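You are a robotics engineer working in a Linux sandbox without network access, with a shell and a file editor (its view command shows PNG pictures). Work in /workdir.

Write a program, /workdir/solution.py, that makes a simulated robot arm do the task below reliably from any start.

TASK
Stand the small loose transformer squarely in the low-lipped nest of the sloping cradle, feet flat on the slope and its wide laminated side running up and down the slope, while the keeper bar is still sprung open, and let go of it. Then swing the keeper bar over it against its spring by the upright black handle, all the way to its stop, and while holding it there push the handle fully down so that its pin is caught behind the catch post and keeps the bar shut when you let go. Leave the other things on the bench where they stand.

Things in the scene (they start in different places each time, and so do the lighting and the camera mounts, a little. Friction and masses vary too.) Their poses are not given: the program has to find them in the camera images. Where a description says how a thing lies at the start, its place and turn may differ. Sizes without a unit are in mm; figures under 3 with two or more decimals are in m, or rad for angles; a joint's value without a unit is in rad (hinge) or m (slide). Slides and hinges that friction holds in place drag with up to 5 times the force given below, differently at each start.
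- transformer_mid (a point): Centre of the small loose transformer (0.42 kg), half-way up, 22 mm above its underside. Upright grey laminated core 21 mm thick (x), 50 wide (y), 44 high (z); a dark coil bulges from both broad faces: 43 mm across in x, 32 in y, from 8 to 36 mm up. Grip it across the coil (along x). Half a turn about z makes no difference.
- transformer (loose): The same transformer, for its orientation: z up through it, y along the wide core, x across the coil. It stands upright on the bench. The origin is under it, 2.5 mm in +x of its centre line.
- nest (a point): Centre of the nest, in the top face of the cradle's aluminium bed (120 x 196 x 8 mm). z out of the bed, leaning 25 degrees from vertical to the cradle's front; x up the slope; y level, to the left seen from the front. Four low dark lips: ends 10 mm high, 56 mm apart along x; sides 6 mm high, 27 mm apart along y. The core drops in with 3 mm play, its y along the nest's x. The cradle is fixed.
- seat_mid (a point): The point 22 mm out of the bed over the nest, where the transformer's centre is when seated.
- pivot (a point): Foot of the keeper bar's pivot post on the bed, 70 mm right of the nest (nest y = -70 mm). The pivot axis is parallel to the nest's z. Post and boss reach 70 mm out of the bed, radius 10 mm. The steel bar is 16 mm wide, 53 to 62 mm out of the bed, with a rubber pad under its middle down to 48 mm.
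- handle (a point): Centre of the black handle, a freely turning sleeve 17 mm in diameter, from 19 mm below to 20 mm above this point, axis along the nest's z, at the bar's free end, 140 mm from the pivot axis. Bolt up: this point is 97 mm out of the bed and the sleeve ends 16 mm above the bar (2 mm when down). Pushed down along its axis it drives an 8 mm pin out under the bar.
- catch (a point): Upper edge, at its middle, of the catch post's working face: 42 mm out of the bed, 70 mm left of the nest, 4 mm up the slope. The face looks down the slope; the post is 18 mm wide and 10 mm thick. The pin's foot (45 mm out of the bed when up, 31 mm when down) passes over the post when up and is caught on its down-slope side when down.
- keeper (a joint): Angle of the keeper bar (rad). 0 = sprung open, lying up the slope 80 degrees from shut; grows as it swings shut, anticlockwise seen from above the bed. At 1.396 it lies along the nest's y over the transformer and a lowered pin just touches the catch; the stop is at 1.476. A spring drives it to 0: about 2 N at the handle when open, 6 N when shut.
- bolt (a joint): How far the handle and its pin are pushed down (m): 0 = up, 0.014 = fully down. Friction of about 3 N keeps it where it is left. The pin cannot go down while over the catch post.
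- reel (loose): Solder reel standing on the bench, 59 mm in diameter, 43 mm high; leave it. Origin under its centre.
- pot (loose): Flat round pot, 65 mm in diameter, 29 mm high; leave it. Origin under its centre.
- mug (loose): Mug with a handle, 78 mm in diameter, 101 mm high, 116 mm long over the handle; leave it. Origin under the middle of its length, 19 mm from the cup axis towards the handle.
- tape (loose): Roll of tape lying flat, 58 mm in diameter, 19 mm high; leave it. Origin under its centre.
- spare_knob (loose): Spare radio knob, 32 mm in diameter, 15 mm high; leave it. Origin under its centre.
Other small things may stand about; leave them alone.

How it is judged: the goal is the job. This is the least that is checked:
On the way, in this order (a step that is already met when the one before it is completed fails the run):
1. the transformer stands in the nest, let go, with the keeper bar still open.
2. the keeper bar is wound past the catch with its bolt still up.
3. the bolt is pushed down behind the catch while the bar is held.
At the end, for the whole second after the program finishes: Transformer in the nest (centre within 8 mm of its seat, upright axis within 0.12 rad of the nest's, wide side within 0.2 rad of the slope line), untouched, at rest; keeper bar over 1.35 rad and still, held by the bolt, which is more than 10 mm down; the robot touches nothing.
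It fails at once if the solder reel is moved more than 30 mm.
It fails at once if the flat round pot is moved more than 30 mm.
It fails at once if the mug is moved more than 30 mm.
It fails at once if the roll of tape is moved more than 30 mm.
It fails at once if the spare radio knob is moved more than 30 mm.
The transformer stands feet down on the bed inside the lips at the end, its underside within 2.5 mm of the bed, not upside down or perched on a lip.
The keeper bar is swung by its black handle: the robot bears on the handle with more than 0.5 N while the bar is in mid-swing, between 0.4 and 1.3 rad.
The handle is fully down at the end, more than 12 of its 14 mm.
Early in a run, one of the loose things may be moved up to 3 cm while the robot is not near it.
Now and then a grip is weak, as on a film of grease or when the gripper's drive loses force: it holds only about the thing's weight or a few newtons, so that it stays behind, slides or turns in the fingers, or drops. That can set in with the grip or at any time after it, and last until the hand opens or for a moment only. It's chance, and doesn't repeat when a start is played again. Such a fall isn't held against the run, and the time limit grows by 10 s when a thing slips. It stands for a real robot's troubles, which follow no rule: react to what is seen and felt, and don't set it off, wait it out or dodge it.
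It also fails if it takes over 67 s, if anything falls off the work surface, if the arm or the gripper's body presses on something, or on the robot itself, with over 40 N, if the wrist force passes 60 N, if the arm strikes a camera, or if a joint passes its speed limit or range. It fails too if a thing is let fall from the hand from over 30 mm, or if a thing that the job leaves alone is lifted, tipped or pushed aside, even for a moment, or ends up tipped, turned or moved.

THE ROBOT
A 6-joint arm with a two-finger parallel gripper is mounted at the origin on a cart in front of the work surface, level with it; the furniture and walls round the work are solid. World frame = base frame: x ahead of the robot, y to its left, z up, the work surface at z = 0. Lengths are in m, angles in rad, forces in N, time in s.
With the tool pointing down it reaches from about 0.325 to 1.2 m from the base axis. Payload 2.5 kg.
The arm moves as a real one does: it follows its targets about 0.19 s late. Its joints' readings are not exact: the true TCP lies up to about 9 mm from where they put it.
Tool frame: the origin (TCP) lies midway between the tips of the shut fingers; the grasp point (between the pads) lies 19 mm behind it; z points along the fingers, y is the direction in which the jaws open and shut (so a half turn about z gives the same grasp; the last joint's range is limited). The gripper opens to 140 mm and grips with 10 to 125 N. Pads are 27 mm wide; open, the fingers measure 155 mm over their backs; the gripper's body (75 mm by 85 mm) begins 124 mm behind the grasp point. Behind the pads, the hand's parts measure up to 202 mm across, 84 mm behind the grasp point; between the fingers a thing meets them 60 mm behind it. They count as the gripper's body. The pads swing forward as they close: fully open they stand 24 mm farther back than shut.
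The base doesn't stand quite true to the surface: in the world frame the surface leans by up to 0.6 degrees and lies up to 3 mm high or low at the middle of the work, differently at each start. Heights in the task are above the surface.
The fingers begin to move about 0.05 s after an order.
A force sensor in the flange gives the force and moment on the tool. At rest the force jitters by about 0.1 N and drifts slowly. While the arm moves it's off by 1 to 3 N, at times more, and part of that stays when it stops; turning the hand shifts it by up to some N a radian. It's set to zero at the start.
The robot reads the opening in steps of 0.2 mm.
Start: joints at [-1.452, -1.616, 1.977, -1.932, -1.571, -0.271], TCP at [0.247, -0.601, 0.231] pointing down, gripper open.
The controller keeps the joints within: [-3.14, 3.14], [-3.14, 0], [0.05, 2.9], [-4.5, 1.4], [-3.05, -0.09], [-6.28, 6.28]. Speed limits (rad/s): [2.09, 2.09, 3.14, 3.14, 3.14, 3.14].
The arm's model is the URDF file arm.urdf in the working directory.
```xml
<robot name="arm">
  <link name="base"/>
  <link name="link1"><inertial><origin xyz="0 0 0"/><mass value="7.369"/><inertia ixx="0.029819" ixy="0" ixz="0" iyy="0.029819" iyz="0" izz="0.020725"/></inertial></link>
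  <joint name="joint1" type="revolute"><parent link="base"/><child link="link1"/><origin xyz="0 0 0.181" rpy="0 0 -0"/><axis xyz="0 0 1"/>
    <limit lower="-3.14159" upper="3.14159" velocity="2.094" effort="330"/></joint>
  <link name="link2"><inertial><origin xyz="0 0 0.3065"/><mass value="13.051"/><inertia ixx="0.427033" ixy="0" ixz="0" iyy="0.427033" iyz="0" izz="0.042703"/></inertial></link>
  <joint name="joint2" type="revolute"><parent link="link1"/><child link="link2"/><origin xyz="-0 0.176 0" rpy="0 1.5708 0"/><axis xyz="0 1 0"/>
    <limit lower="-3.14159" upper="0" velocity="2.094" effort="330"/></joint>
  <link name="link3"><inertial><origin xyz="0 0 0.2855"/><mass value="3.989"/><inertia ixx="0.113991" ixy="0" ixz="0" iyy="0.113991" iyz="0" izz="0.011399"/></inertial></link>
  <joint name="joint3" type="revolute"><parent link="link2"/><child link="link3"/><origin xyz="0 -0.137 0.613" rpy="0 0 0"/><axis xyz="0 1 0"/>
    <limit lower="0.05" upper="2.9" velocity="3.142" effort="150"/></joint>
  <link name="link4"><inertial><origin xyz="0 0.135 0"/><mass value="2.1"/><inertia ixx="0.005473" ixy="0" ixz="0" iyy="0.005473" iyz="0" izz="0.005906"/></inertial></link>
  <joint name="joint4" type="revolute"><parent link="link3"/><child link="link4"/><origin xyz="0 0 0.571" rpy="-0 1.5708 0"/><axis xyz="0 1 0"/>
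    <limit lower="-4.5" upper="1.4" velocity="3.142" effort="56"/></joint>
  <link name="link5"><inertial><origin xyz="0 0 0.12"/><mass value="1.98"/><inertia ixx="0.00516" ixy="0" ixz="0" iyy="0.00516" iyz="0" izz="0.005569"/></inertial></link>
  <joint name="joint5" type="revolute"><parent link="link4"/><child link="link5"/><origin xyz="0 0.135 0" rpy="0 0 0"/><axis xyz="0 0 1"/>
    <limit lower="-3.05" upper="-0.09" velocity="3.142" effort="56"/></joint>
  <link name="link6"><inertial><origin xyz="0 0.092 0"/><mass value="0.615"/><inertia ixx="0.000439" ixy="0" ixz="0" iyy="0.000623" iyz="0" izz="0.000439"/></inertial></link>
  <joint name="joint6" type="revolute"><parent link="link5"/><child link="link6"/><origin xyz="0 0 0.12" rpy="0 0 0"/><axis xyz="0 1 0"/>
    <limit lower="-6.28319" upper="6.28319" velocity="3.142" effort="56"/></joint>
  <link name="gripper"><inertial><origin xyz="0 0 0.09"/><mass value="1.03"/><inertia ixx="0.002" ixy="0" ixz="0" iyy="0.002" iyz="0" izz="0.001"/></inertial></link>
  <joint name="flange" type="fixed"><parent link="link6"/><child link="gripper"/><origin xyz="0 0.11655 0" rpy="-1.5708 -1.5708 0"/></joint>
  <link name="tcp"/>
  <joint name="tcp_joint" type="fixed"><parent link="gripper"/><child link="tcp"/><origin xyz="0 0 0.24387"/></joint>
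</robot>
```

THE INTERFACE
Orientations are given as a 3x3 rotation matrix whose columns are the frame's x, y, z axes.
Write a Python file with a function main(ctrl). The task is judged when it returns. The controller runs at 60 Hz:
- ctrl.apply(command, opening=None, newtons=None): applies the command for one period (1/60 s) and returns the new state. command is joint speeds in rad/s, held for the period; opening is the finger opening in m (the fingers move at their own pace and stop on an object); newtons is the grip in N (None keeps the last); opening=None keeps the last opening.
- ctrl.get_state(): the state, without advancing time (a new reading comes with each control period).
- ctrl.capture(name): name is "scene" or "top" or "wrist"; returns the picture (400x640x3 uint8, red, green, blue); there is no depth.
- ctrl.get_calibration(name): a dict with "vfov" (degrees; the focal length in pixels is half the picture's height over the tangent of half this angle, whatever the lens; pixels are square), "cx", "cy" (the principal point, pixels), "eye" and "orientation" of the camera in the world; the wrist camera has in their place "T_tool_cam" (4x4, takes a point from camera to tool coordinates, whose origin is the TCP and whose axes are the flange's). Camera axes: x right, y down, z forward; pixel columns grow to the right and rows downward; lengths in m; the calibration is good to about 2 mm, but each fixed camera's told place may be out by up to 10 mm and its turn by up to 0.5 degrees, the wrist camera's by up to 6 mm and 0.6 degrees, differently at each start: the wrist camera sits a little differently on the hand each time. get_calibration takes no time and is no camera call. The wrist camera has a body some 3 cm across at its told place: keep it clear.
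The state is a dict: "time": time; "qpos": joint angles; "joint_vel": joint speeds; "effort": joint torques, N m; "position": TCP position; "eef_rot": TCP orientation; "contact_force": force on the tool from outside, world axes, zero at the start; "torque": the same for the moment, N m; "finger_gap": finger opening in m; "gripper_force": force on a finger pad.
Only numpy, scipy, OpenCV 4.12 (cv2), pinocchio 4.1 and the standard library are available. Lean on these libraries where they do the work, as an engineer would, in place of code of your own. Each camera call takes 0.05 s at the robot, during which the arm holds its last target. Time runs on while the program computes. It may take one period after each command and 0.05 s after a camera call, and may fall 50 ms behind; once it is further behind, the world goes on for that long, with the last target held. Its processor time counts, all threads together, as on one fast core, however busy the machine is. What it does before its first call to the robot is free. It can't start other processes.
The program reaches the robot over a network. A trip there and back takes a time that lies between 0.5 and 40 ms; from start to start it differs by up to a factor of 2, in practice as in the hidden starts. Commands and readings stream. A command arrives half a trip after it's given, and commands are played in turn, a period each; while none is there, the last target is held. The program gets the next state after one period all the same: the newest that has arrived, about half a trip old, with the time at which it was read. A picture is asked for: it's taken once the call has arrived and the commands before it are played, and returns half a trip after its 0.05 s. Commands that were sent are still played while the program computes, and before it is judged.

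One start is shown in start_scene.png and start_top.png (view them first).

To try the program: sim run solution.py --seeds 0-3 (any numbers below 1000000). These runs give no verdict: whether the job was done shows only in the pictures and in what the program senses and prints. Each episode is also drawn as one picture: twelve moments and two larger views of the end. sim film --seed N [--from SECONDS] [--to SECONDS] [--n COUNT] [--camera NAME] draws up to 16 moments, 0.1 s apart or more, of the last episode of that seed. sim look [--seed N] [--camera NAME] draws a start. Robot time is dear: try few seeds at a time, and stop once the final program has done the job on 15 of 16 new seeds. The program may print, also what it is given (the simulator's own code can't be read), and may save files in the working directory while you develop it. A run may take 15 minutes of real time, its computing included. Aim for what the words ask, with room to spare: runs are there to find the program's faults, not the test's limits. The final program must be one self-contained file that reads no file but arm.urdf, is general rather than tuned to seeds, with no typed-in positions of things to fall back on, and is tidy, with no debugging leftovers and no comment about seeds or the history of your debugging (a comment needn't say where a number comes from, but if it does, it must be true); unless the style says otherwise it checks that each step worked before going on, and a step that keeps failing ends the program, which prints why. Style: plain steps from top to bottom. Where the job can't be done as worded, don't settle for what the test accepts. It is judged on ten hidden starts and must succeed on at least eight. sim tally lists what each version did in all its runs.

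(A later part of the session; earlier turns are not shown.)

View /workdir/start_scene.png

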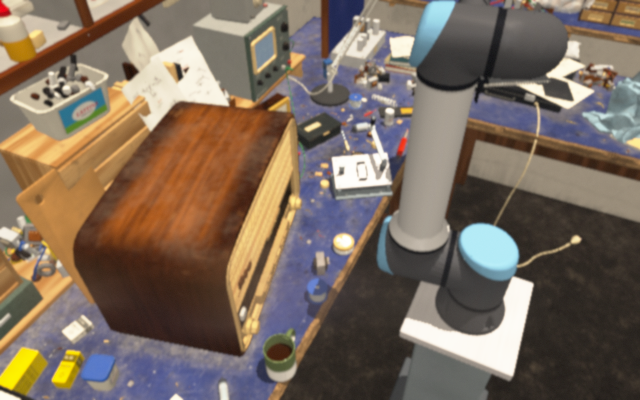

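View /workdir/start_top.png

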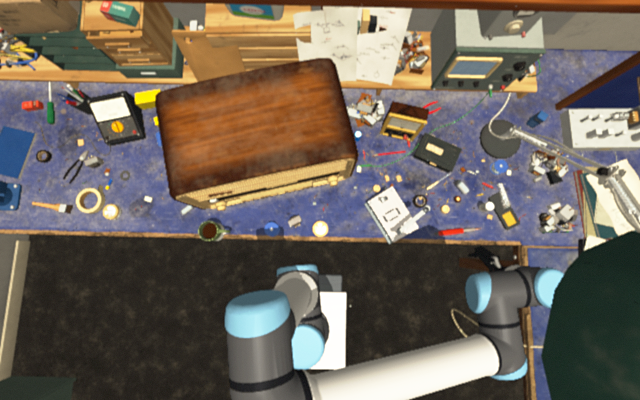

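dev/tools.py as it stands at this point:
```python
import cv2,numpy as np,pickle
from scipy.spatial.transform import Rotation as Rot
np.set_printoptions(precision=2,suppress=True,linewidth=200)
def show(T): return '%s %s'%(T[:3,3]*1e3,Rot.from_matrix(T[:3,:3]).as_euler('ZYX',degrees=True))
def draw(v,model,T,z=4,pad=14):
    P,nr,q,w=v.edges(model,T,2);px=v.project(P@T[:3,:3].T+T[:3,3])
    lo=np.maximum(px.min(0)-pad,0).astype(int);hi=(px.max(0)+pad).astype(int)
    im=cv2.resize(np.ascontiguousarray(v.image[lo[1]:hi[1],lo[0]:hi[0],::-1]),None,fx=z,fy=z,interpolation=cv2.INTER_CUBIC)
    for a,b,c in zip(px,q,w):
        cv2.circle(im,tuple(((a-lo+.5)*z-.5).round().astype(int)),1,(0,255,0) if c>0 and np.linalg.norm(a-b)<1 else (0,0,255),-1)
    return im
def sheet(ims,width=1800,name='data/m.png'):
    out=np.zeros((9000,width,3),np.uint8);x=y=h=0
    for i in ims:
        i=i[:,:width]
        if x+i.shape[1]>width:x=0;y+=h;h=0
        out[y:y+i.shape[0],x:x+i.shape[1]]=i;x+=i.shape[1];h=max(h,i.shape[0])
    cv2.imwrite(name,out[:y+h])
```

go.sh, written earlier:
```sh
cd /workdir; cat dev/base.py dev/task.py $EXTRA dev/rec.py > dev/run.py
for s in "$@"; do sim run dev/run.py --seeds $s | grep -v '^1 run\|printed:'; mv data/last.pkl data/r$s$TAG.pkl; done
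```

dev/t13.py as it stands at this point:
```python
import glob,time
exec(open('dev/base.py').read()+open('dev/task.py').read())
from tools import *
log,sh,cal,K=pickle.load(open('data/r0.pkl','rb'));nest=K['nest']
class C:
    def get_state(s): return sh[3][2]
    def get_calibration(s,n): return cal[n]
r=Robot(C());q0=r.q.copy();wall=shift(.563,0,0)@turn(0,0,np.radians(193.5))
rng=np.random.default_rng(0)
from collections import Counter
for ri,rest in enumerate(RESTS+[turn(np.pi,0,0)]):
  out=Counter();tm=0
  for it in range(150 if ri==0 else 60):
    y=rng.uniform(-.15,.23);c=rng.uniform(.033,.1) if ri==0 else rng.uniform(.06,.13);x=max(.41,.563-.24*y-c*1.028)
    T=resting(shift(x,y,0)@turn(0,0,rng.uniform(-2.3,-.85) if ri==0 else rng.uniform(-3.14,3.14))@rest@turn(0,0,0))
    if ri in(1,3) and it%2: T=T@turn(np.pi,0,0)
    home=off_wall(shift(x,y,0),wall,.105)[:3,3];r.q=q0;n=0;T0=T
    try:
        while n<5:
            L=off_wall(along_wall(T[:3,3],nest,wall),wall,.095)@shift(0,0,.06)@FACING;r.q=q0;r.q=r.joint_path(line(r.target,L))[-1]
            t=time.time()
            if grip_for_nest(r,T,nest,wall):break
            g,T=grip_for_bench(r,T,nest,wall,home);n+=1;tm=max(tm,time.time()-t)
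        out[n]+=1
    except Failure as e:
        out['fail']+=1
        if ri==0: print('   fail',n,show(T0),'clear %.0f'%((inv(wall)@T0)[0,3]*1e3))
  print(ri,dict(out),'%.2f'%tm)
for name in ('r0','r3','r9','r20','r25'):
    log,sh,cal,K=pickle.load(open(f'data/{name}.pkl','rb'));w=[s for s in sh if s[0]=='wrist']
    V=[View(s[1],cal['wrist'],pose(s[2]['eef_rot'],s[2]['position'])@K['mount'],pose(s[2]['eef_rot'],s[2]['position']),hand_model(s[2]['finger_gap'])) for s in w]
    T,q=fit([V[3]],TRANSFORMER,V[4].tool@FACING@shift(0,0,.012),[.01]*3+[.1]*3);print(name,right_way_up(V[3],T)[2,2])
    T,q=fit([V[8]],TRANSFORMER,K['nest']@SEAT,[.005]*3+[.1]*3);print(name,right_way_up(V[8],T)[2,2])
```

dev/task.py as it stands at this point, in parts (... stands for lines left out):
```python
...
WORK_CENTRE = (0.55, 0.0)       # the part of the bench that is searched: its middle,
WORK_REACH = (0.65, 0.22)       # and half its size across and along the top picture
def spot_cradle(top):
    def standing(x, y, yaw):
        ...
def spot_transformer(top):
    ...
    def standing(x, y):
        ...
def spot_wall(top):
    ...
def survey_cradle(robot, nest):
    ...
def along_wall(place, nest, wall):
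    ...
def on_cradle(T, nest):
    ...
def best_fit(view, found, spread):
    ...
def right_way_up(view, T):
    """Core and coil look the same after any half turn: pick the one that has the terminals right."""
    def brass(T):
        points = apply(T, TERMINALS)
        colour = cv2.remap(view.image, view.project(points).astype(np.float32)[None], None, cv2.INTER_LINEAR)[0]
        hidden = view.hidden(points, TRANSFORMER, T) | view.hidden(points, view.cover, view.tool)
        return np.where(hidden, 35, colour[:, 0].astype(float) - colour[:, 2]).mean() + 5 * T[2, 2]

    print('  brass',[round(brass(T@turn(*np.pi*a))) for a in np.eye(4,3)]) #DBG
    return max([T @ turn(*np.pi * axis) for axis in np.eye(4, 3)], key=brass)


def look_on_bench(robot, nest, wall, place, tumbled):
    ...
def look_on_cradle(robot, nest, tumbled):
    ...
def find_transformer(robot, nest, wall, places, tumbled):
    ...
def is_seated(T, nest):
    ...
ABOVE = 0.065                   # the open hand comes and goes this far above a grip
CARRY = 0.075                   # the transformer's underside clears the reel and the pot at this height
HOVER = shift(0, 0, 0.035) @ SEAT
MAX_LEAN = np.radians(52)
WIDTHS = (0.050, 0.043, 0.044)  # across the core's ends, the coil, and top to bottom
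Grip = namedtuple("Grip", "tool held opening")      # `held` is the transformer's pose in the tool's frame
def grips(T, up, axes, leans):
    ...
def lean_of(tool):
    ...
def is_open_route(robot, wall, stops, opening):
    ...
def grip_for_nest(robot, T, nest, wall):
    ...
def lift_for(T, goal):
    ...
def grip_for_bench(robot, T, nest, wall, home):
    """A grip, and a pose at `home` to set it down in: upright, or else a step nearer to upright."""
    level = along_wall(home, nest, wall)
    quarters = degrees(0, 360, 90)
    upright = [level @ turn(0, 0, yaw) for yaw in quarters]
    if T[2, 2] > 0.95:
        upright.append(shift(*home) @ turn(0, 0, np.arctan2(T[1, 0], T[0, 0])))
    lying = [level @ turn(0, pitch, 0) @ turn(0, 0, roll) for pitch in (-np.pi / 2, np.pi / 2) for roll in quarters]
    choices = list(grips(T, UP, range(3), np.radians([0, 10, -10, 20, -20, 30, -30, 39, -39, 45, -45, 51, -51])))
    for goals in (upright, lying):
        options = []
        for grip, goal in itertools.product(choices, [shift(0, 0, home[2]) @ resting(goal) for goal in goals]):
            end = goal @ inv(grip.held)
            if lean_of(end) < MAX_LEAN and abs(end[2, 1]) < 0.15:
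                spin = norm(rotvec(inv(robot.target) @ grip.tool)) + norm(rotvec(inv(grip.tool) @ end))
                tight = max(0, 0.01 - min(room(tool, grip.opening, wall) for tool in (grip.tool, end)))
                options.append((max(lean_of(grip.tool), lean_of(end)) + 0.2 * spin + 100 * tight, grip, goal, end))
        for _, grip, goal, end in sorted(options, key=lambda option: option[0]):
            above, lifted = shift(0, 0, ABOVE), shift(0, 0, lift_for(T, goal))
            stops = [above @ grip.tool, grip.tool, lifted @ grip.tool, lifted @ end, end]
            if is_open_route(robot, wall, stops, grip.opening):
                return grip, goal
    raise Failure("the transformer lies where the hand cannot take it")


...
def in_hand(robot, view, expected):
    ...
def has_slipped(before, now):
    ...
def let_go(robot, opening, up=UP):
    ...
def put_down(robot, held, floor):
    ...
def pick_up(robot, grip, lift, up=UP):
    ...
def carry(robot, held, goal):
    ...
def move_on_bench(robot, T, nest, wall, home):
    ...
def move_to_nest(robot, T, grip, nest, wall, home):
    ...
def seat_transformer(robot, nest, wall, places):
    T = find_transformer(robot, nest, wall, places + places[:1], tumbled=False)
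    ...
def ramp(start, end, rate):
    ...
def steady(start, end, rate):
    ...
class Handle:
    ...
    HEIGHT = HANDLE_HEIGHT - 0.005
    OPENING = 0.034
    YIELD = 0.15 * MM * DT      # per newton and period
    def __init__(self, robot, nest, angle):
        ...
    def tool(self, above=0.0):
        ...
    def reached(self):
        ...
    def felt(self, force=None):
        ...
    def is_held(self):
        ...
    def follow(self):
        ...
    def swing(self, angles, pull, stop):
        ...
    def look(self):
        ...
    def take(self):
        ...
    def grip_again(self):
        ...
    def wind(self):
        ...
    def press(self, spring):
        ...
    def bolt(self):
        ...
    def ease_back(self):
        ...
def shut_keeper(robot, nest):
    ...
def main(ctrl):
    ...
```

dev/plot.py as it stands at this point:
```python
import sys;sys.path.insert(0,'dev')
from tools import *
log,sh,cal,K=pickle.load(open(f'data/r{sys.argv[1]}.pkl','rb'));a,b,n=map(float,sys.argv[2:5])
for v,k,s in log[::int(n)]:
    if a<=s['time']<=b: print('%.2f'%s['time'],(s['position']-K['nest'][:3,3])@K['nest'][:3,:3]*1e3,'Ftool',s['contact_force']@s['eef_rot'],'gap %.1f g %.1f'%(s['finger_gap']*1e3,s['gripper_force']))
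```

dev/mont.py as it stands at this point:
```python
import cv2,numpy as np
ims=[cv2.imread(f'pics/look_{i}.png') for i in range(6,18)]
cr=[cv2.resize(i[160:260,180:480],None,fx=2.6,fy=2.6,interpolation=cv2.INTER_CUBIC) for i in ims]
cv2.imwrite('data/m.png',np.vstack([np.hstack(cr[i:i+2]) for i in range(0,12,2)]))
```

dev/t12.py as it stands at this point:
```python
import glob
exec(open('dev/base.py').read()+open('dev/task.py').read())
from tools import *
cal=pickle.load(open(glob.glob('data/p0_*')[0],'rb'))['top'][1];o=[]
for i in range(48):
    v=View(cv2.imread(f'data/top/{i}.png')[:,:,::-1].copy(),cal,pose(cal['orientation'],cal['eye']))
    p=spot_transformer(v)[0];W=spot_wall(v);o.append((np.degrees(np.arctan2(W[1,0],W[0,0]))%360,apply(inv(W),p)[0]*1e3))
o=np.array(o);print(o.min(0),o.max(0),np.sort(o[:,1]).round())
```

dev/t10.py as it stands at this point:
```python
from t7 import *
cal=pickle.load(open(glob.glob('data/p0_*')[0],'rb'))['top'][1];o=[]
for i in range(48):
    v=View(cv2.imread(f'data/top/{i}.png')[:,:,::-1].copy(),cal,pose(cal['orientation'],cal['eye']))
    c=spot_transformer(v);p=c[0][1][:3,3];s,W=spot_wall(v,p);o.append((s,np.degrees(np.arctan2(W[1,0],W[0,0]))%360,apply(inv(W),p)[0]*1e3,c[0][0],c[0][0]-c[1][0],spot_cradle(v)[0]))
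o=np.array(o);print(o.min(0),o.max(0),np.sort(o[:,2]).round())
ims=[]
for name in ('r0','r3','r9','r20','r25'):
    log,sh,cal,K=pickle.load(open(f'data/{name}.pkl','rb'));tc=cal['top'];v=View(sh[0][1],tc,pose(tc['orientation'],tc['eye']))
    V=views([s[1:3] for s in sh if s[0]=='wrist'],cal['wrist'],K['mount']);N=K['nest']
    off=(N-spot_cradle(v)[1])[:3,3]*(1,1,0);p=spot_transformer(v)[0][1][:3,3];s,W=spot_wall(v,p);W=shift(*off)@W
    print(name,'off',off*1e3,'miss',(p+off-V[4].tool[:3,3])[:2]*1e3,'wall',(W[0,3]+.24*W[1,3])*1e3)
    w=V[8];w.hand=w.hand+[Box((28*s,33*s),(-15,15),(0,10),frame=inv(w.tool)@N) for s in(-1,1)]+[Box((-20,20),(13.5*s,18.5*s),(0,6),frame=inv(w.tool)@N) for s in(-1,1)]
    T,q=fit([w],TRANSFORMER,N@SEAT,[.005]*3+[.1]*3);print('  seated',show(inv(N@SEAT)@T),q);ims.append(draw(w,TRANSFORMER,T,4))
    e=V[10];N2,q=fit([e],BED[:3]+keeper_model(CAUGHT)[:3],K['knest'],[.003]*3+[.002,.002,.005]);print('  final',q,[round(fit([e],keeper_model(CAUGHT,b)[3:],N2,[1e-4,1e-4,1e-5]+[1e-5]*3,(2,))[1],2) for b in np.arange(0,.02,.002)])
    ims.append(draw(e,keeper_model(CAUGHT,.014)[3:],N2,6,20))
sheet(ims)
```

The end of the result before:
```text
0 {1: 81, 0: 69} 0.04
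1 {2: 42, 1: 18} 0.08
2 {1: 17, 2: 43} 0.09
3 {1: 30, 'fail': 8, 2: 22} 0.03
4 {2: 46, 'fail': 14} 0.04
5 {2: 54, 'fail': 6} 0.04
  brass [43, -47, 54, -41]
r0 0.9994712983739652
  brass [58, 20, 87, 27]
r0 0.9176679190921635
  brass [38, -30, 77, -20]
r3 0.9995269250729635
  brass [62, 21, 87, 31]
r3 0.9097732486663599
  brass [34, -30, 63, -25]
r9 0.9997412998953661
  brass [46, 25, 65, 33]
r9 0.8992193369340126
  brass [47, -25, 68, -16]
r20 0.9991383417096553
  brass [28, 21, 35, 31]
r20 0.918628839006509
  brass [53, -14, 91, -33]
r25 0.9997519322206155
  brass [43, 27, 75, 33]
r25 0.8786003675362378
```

```bash
cd /workdir; python - <<'E'
s=open('dev/task.py').read()
def rep(a,b):
    global s
    assert s.count(a)==1,(s.count(a),a)
    s=s.replace(a,b)
rep("""    def brass(T):
        points = apply(T, TERMINALS)
        colour = cv2.remap(view.image, view.project(points).astype(np.float32)[None], None, cv2.INTER_LINEAR)[0]
""","""    yellow = cv2.dilate(view.image[..., 0].astype(np.float32) - view.image[..., 2], np.ones((3, 3)))

    def brass(T):
        points = apply(T, TERMINALS)
        seen = cv2.remap(yellow, view.project(points).astype(np.float32)[None], None, cv2.INTER_LINEAR)[0]
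""")
rep("np.where(hidden, 35, colour[:, 0].astype(float) - colour[:, 2]).mean() + 5 * T[2, 2]","(38 if hidden.all() else seen[~hidden].min()) + 4 * T[2, 2]")
rep("    for goals in (upright, lying):","    turned = [shift(*home) @ turn(0, 0, yaw) @ pose(T[:3, :3], (0, 0, 0)) for yaw in (-1.2, 1.2)]\n    for goals in (upright, lying, turned):")
open('dev/task.py','w').write(s)
E
python dev/t13.py; sed -i "s/| grep -v '^1 run\\\\|printed:'/| grep -v '^1 run\\\\|printed:' | sed 's\/np.float64\/\/g; s\/array\/\/g; s\/\\\\([0-9]\\\\.[0-9]\\\\{4\\\\}\\\\)[0-9]*\/\\\\1\/g'/" dev/go.sh; cat dev/go.sh; bash dev/go.sh 32 47
```

```text
0 {1: 81, 0: 69} 0.04
1 {2: 42, 1: 18} 0.09
2 {1: 17, 2: 43} 0.09
3 {1: 30, 3: 5, 2: 22, 4: 2, 'fail': 1} 0.06
4 {2: 46, 3: 9, 'fail': 3, 4: 2} 0.14
5 {2: 54, 3: 6} 0.13
  brass [-24, -53, 55, -45]
r0 0.9994712983739652
  brass [25, 18, 86, 26]
r0 0.9176679190921635
  brass [-6, -24, 76, -20]
r3 0.9995269250729635
  brass [23, 22, 86, 30]
r3 0.9097732486663599
  brass [-6, -29, 64, -26]
r9 0.9997412998953661
  brass [24, 26, 66, 34]
r9 0.8992193369340126
  brass [4, -22, 72, -16]
r20 0.9991383417096553
  brass [28, 23, 36, 31]
r20 0.918628839006509
  brass [-25, -27, 91, -34]
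r25 0.9997519322206155
  brass [27, 28, 75, 32]
r25 0.8786003675362378
cd /workdir; cat dev/base.py dev/task.py $EXTRA dev/rec.py > dev/run.py
for s in "$@"; do sim run dev/run.py --seeds $s | grep -v '^1 run\|printed:' | sed 's/np.float64//g; s/array//g; s/\([0-9]\.[0-9]\{4\}\)[0-9]*/\1/g'; mv data/last.pkl data/r$s$TAG.pkl; done
seed 32: ran (54.56 s, 2.18 s of it while the program computed)
  peaks (forces smoothed over 0.04 s; joint_speed as a share of its limit): {'wrist_N': 42.86, 'joint_speed': 0.72}
      fingers [-0.65 -2.3  -4.19] 0.6574
      nest [ 456.3  -350.32   65.65] [-65.72 -24.62   0.43] 0.9029
      wall 565.7120 [568.25 -10.56   0.  ] [-166.    0.    0.]
      far 6.3 [0.38, 0.29, 0.24, 0.21] [500.95 165.06  21.06] [99.52 -0.03 -0.01] 0.7922
      near [500.54 164.86  23.37] [98.72 -0.05  0.06] 0.7634 wall 23
      bench grip [502.75 165.2   10.72] [-171.28   10.    180.  ] to [421.23 145.08  23.34] [98.72  0.    0.  ] tool [423.44 145.42  10.68] [-171.28   10.06 -180.  ]
      held 11.6 [ 1.15 -0.07 11.21] [-90.06  -0.01  10.32] 0.76 gap 47.8 g 60
      held 12.7 [ 1.05  0.09 10.26] [-90.35  -0.14  10.76] 0.68 gap 47.8 g 60
      held 14.1 [ 1.12  0.08 10.98] [-90.39  -0.18  10.32] 0.76 gap 47.8 g 60
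      held 15.6 [ 1.16  0.05 11.19] [-90.37  -0.24  10.3 ] 0.78 gap 47.8 g 60
      far 22.7 [0.61, 0.58, 0.24, 0.24] [422.61 144.02  21.69] [-81.81   0.03   0.02] 0.9014
      near [422.74 144.31  20.86] [-81.88   0.04   0.05] 0.9577 wall 104
      held 26.8 [-0.56 -0.15 11.43] [-0.2  -0.12 -0.05] 0.97 gap 39.7 g 59
      held 27.6 [-0.52 -0.11 11.45] [-0.27 -0.16 -0.03] 0.94 gap 39.5 g 59
      held 28.8 [-0.48 -0.12 11.62] [-0.31 -0.07 -0.08] 0.99 gap 39.5 g 59
      held 31.0 [-0.57 -0.18 11.51] [-0.25  0.21 -0.12] 0.98 gap 39.5 g 59
      nest again [ 0.42 -0.15 -0.34] [0.01 0.   0.  ] 0.975
      touch 0.0124 35.275
      held 35.6 [-1.69 -0.2   9.86] [-0.13  1.8  -0.12] 0.95 gap 39.5 g 60
      at touch [-1.62 -0.1  -0.34] [ 0.13  1.64 -0.01]
      on cradle [-1.12  0.16  0.96] [0.17 0.22 1.05] 0.8802
      keeper look 0.0 [ 1.02  1.37 -0.36] [ 0.09  0.   -0.1 ] 0.86 bar 0.65
      swung -1.3334 0.1800 [-10.1   -7.42  -6.72] 45.4417
      stop True 1.4982 [ -6.48 -17.7  -14.45]
      pressed -14.9489 ((1.4956), (-0.0149)) [-6.93 -8.99 28.01] 49.2583
      caught 1.4054 -14.6342 [-4.33  5.84 16.76] 51.3083
      keeper look 1.396 [-1.15 -2.84  0.57] [-0.01  0.07 -0.05] 0.87 bar 0.66
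    done after 53.1 s
seed 32 drawn, picture: /workdir/pics/film_15_32.png
seed 47: ran (51.04 s, 1.23 s of it while the program computed)
  peaks (forces smoothed over 0.04 s; joint_speed as a share of its limit): {'wrist_N': 41.89, 'joint_speed': 0.73}
      fingers [ 1.09 -1.18  1.78] 0.6481
      nest [ 504.14 -346.11   62.73] [-69.97 -24.5   -0.28] 0.7063
      wall 561.1718 [560.88   1.22   0.  ] [-166.    0.    0.]
      far 6.1 [0.38, 0.28, 0.25, 0.25] [508.37  91.83  17.59] [-54.97   0.01  -0.06] 0.8440
      near [509.58  91.73  16.64] [-52.88   0.09  -0.06] 0.7861 wall 28
      bench grip [512.59  94.01   6.26] [ 37.12 -20.   180.  ] to [434.75  73.07  16.58] [-52.88   0.     0.  ] tool [437.77  75.36   6.21] [ 37.12 -20.06 180.  ]
      held 11.5 [3.83 0.05 9.08] [-90.38  -0.1  -19.41] 0.78 gap 47.8 g 59
      held 12.6 [3.75 0.16 8.5 ] [-90.42  -0.11 -19.52] 0.90 gap 47.6 g 61
      held 13.8 [3.65 0.16 8.36] [-90.42  -0.11 -19.72] 0.90 gap 47.6 g 61
      far 19.9 [0.65, 0.4, 0.35, 0.26] [431.12  70.13  16.96] [-52.43   0.06   0.06] 0.9461
      near [432.3   70.49  15.73] [-52.33   0.11   0.13] 0.8844 wall 108
      held 24.2 [ 0.49  0.19 13.06] [-0.22  0.37 -0.4 ] 0.95 gap 39.9 g 58
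      held 25.1 [ 0.43  0.12 12.92] [-0.23  0.38 -0.62] 0.95 gap 39.7 g 59
      held 26.2 [ 0.28  0.1  12.04] [-0.27  0.3  -0.8 ] 0.96 gap 39.7 g 59
      held 28.3 [ 0.3   0.1  12.54] [-0.19  0.47 -0.81] 0.94 gap 39.7 g 59
      nest again [ 0.48  0.87 -1.96] [ 0.12 -0.   -0.01] 0.785
      touch 0.0108 32.2417
      held 32.5 [-0.09  0.06 12.11] [-0.21  1.22 -0.9 ] 0.92 gap 39.7 g 60
      at touch [-1.09 -0.15  2.41] [ 0.01  0.8  -0.1 ]
      on cradle [0.3  0.26 3.65] [ 0.01 -2.34  0.4 ] 0.7741
      keeper look 0.0 [0.9  3.69 0.38] [-0.15  0.03  0.13] 0.86 bar 0.53
      swung -0.8957 -0.4798 [-10.45  -7.78  -6.98] 42.2583
      stop True 1.4928 [ -6.78 -16.78 -12.72]
      pressed -15.8447 ((1.4908), (-0.0158)) [-8.28 -9.38 27.92] 45.975
      caught 1.4014 -15.5856 [-3.1   4.38 13.54] 48.0583
      keeper look 1.396 [-1.79 -2.76 -0.37] [ 0.24  0.14 -0.02] 0.68 bar 0.47
    done after 49.6 s
seed 47 drawn, picture: /workdir/pics/film_16_47.png
```

```bash
cd /workdir; cat > dev/tl.py <<'E'
import sys;sys.path.insert(0,'dev')
from tools import *
log,sh,cal,K=pickle.load(open(f'data/r{sys.argv[1]}.pkl','rb'))
t=np.array([s['time'] for _,_,s in log]);F=np.array([s['contact_force'] for _,_,s in log]);P=np.array([s['position'] for _,_,s in log]);g=np.array([s['finger_gap'] for _,_,s in log]);gf=np.array([s['gripper_force'] for _,_,s in log])
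im=np.full((800,1800,3),255,np.uint8);X=(t/t[-1]*1780+10)
def pl(y,y0,k,c): cv2.polylines(im,[np.c_[X,y0-y*k].astype(np.int32)],False,c)
for s in range(0,int(t[-1])+1,2): x=int(s/t[-1]*1780+10);cv2.line(im,(x,0),(x,800),(225,225,225));cv2.putText(im,str(s),(x,795),0,.4,0)
for f in range(-40,41,10): cv2.line(im,(0,220-f*5),(1800,220-f*5),(225,225,225))
for i,c in enumerate([(0,0,255),(0,160,0),(255,0,0)]): pl(F[:,i],220,5,c)
pl(P[:,2],780,1200,(255,0,0));pl(g,780,2000,(0,160,0));pl(gf,780,1,(0,0,255));pl(np.array([np.abs(v).max() for v,_,_ in log]),480,40,(0,0,0))
cv2.imwrite('data/m.png',im)
E
python dev/tl.py 32; sim film --seed 32 --from 9 --to 21 --n 9 --camera wrist
```

View /workdir/data/m.png

View /workdir/pics/part_4_32.png

```text
picture: /workdir/pics/part_4_32.png
```

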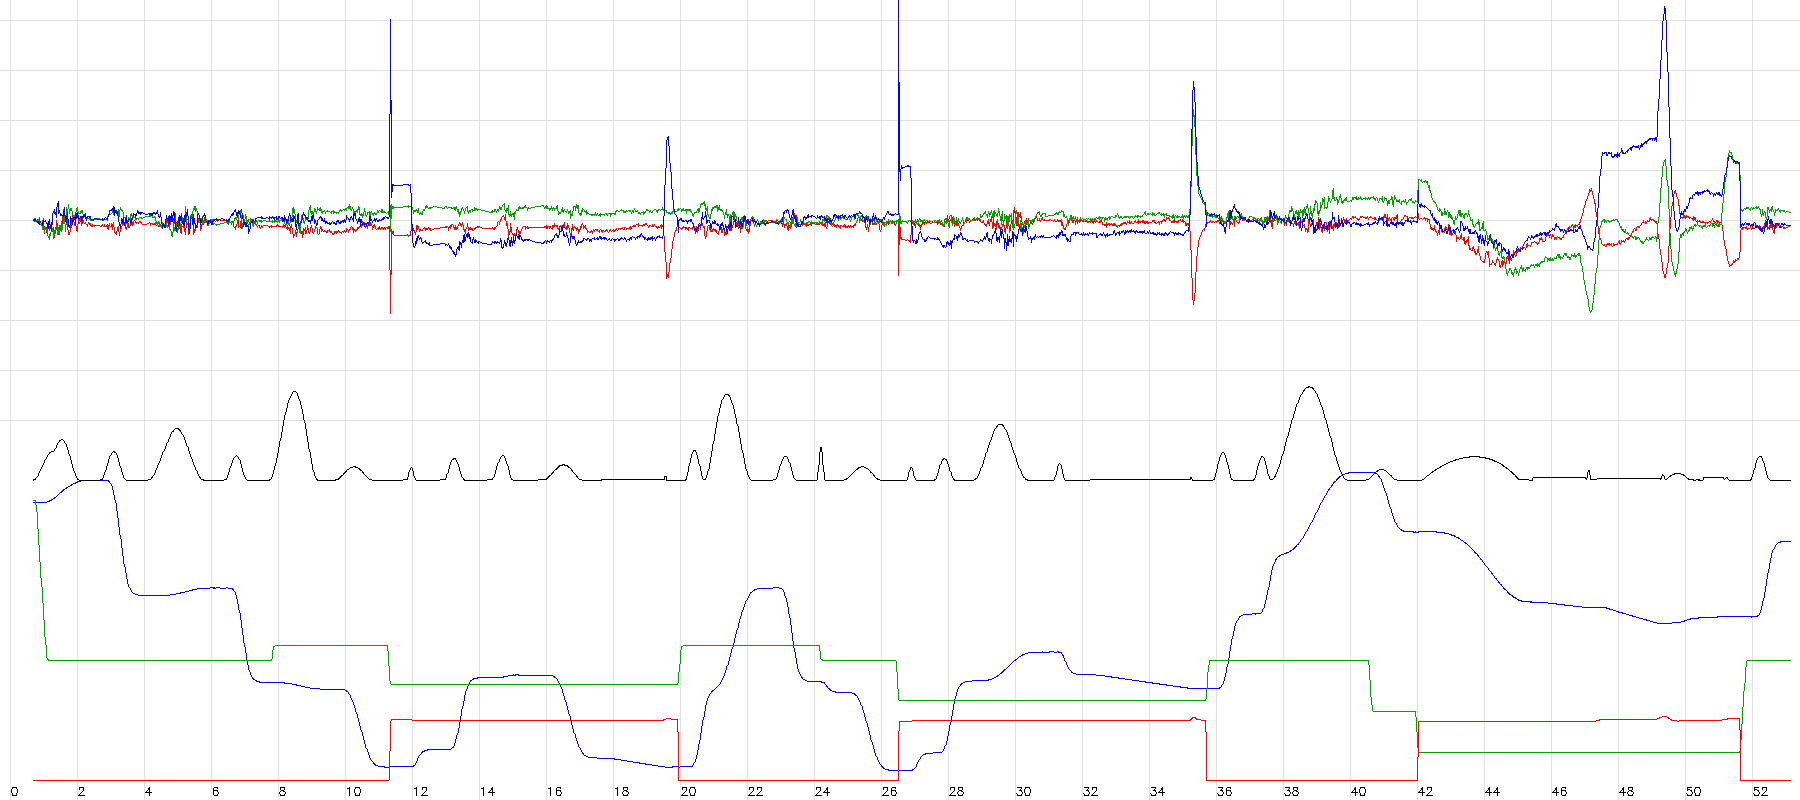

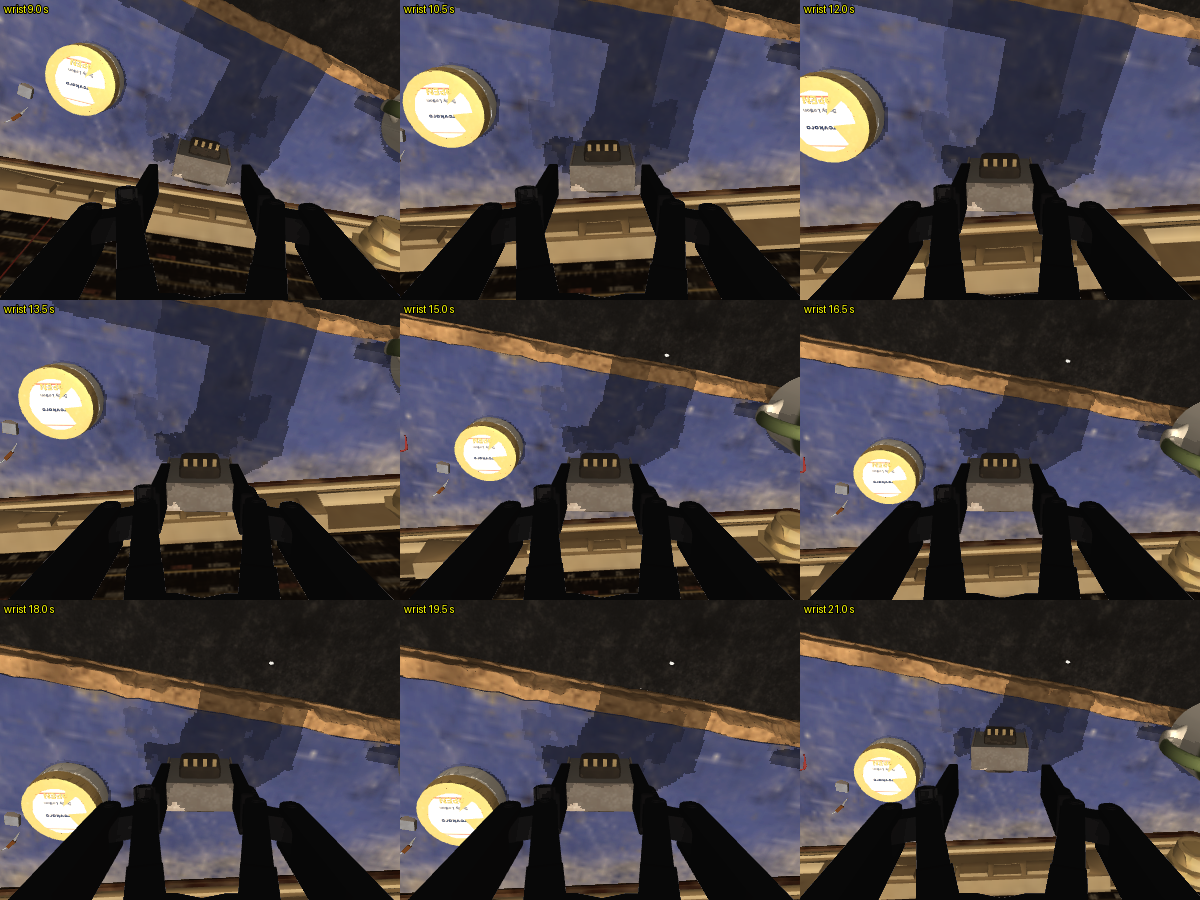

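```bash
cd /workdir; cat > dev/t14.py <<'E'
import glob,time
exec(open('dev/base.py').read()+open('dev/task.py').read())
from tools import *
cal=pickle.load(open(glob.glob('data/p0_*')[0],'rb'))['top'][1];ims=[]
for i in range(48):
    v=View(cv2.imread(f'data/top/{i}.png')[:,:,::-1].copy(),cal,pose(cal['orientation'],cal['eye']))
    r,g,b=cv2.split(np.log(cv2.blur(v.image,(3,3)).astype(np.float32)+5))
    m=((r-b>-.08)|(g-r>.15)).astype(np.uint8)
    o=cv2.morphologyEx(cv2.morphologyEx(m,cv2.MORPH_CLOSE,np.ones((3,3))),cv2.MORPH_OPEN,cv2.getStructuringElement(cv2.MORPH_ELLIPSE,(11,11)))
    p=v.project(spot_transformer(v)[0]).round().astype(int);cv2.circle(o,p,8,0,-1)
    im=v.image[:,:,::-1].copy();im[o>0]=im[o>0]//2+(0,0,127);ims.append(cv2.resize(im[165:250,200:420],None,fx=1.6,fy=1.6))
sheet(ims,1770)
for name in ('r0','r3','r9','r20','r25','r32','r47'):
    log,sh,cal,K=pickle.load(open(f'data/{name}.pkl','rb'));w=[s for s in sh if s[0]=='wrist']
    V=[View(s[1],cal['wrist'],pose(s[2]['eef_rot'],s[2]['position'])@K['mount'],pose(s[2]['eef_rot'],s[2]['position']),hand_model(s[2]['finger_gap'])) for s in w[-2:]]
    o=[]
    for v,a in zip(V,(0,CAUGHT)):
        N,q=fit([v],BED+keeper_model(a),K['nest'],[.003]*3+[.002,.002,.005])
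        o.append(np.round([fit([v],keeper_model(a+d)[:4],N,[.001]*6,(3,2))[1] for d in(0,.2,.3,-.2,-.3,-.5)],2))
    print(name,*o)
E
python dev/t14.py
```

View /workdir/data/m.png

```text
r0 [0.7  0.31 0.28 0.19 0.2  0.23] [0.77 0.18 0.19 0.17 0.23 0.15]
r3 [0.71 0.24 0.29 0.17 0.29 0.25] [0.66 0.16 0.15 0.18 0.19 0.16]
r9 [0.76 0.19 0.23 0.28 0.25 0.17] [0.65 0.12 0.18 0.17 0.19 0.16]
r20 [0.67 0.31 0.29 0.22 0.25 0.21] [0.81 0.17 0.19 0.19 0.17 0.19]
r25 [0.76 0.27 0.25 0.29 0.23 0.23] [0.81 0.23 0.21 0.23 0.23 0.2 ]
r32 [0.72 0.2  0.21 0.11 0.17 0.15] [0.72 0.18 0.22 0.17 0.2  0.18]
r47 [0.67 0.32 0.34 0.33 0.28 0.24] [0.56 0.12 0.19 0.16 0.19 0.16]
```

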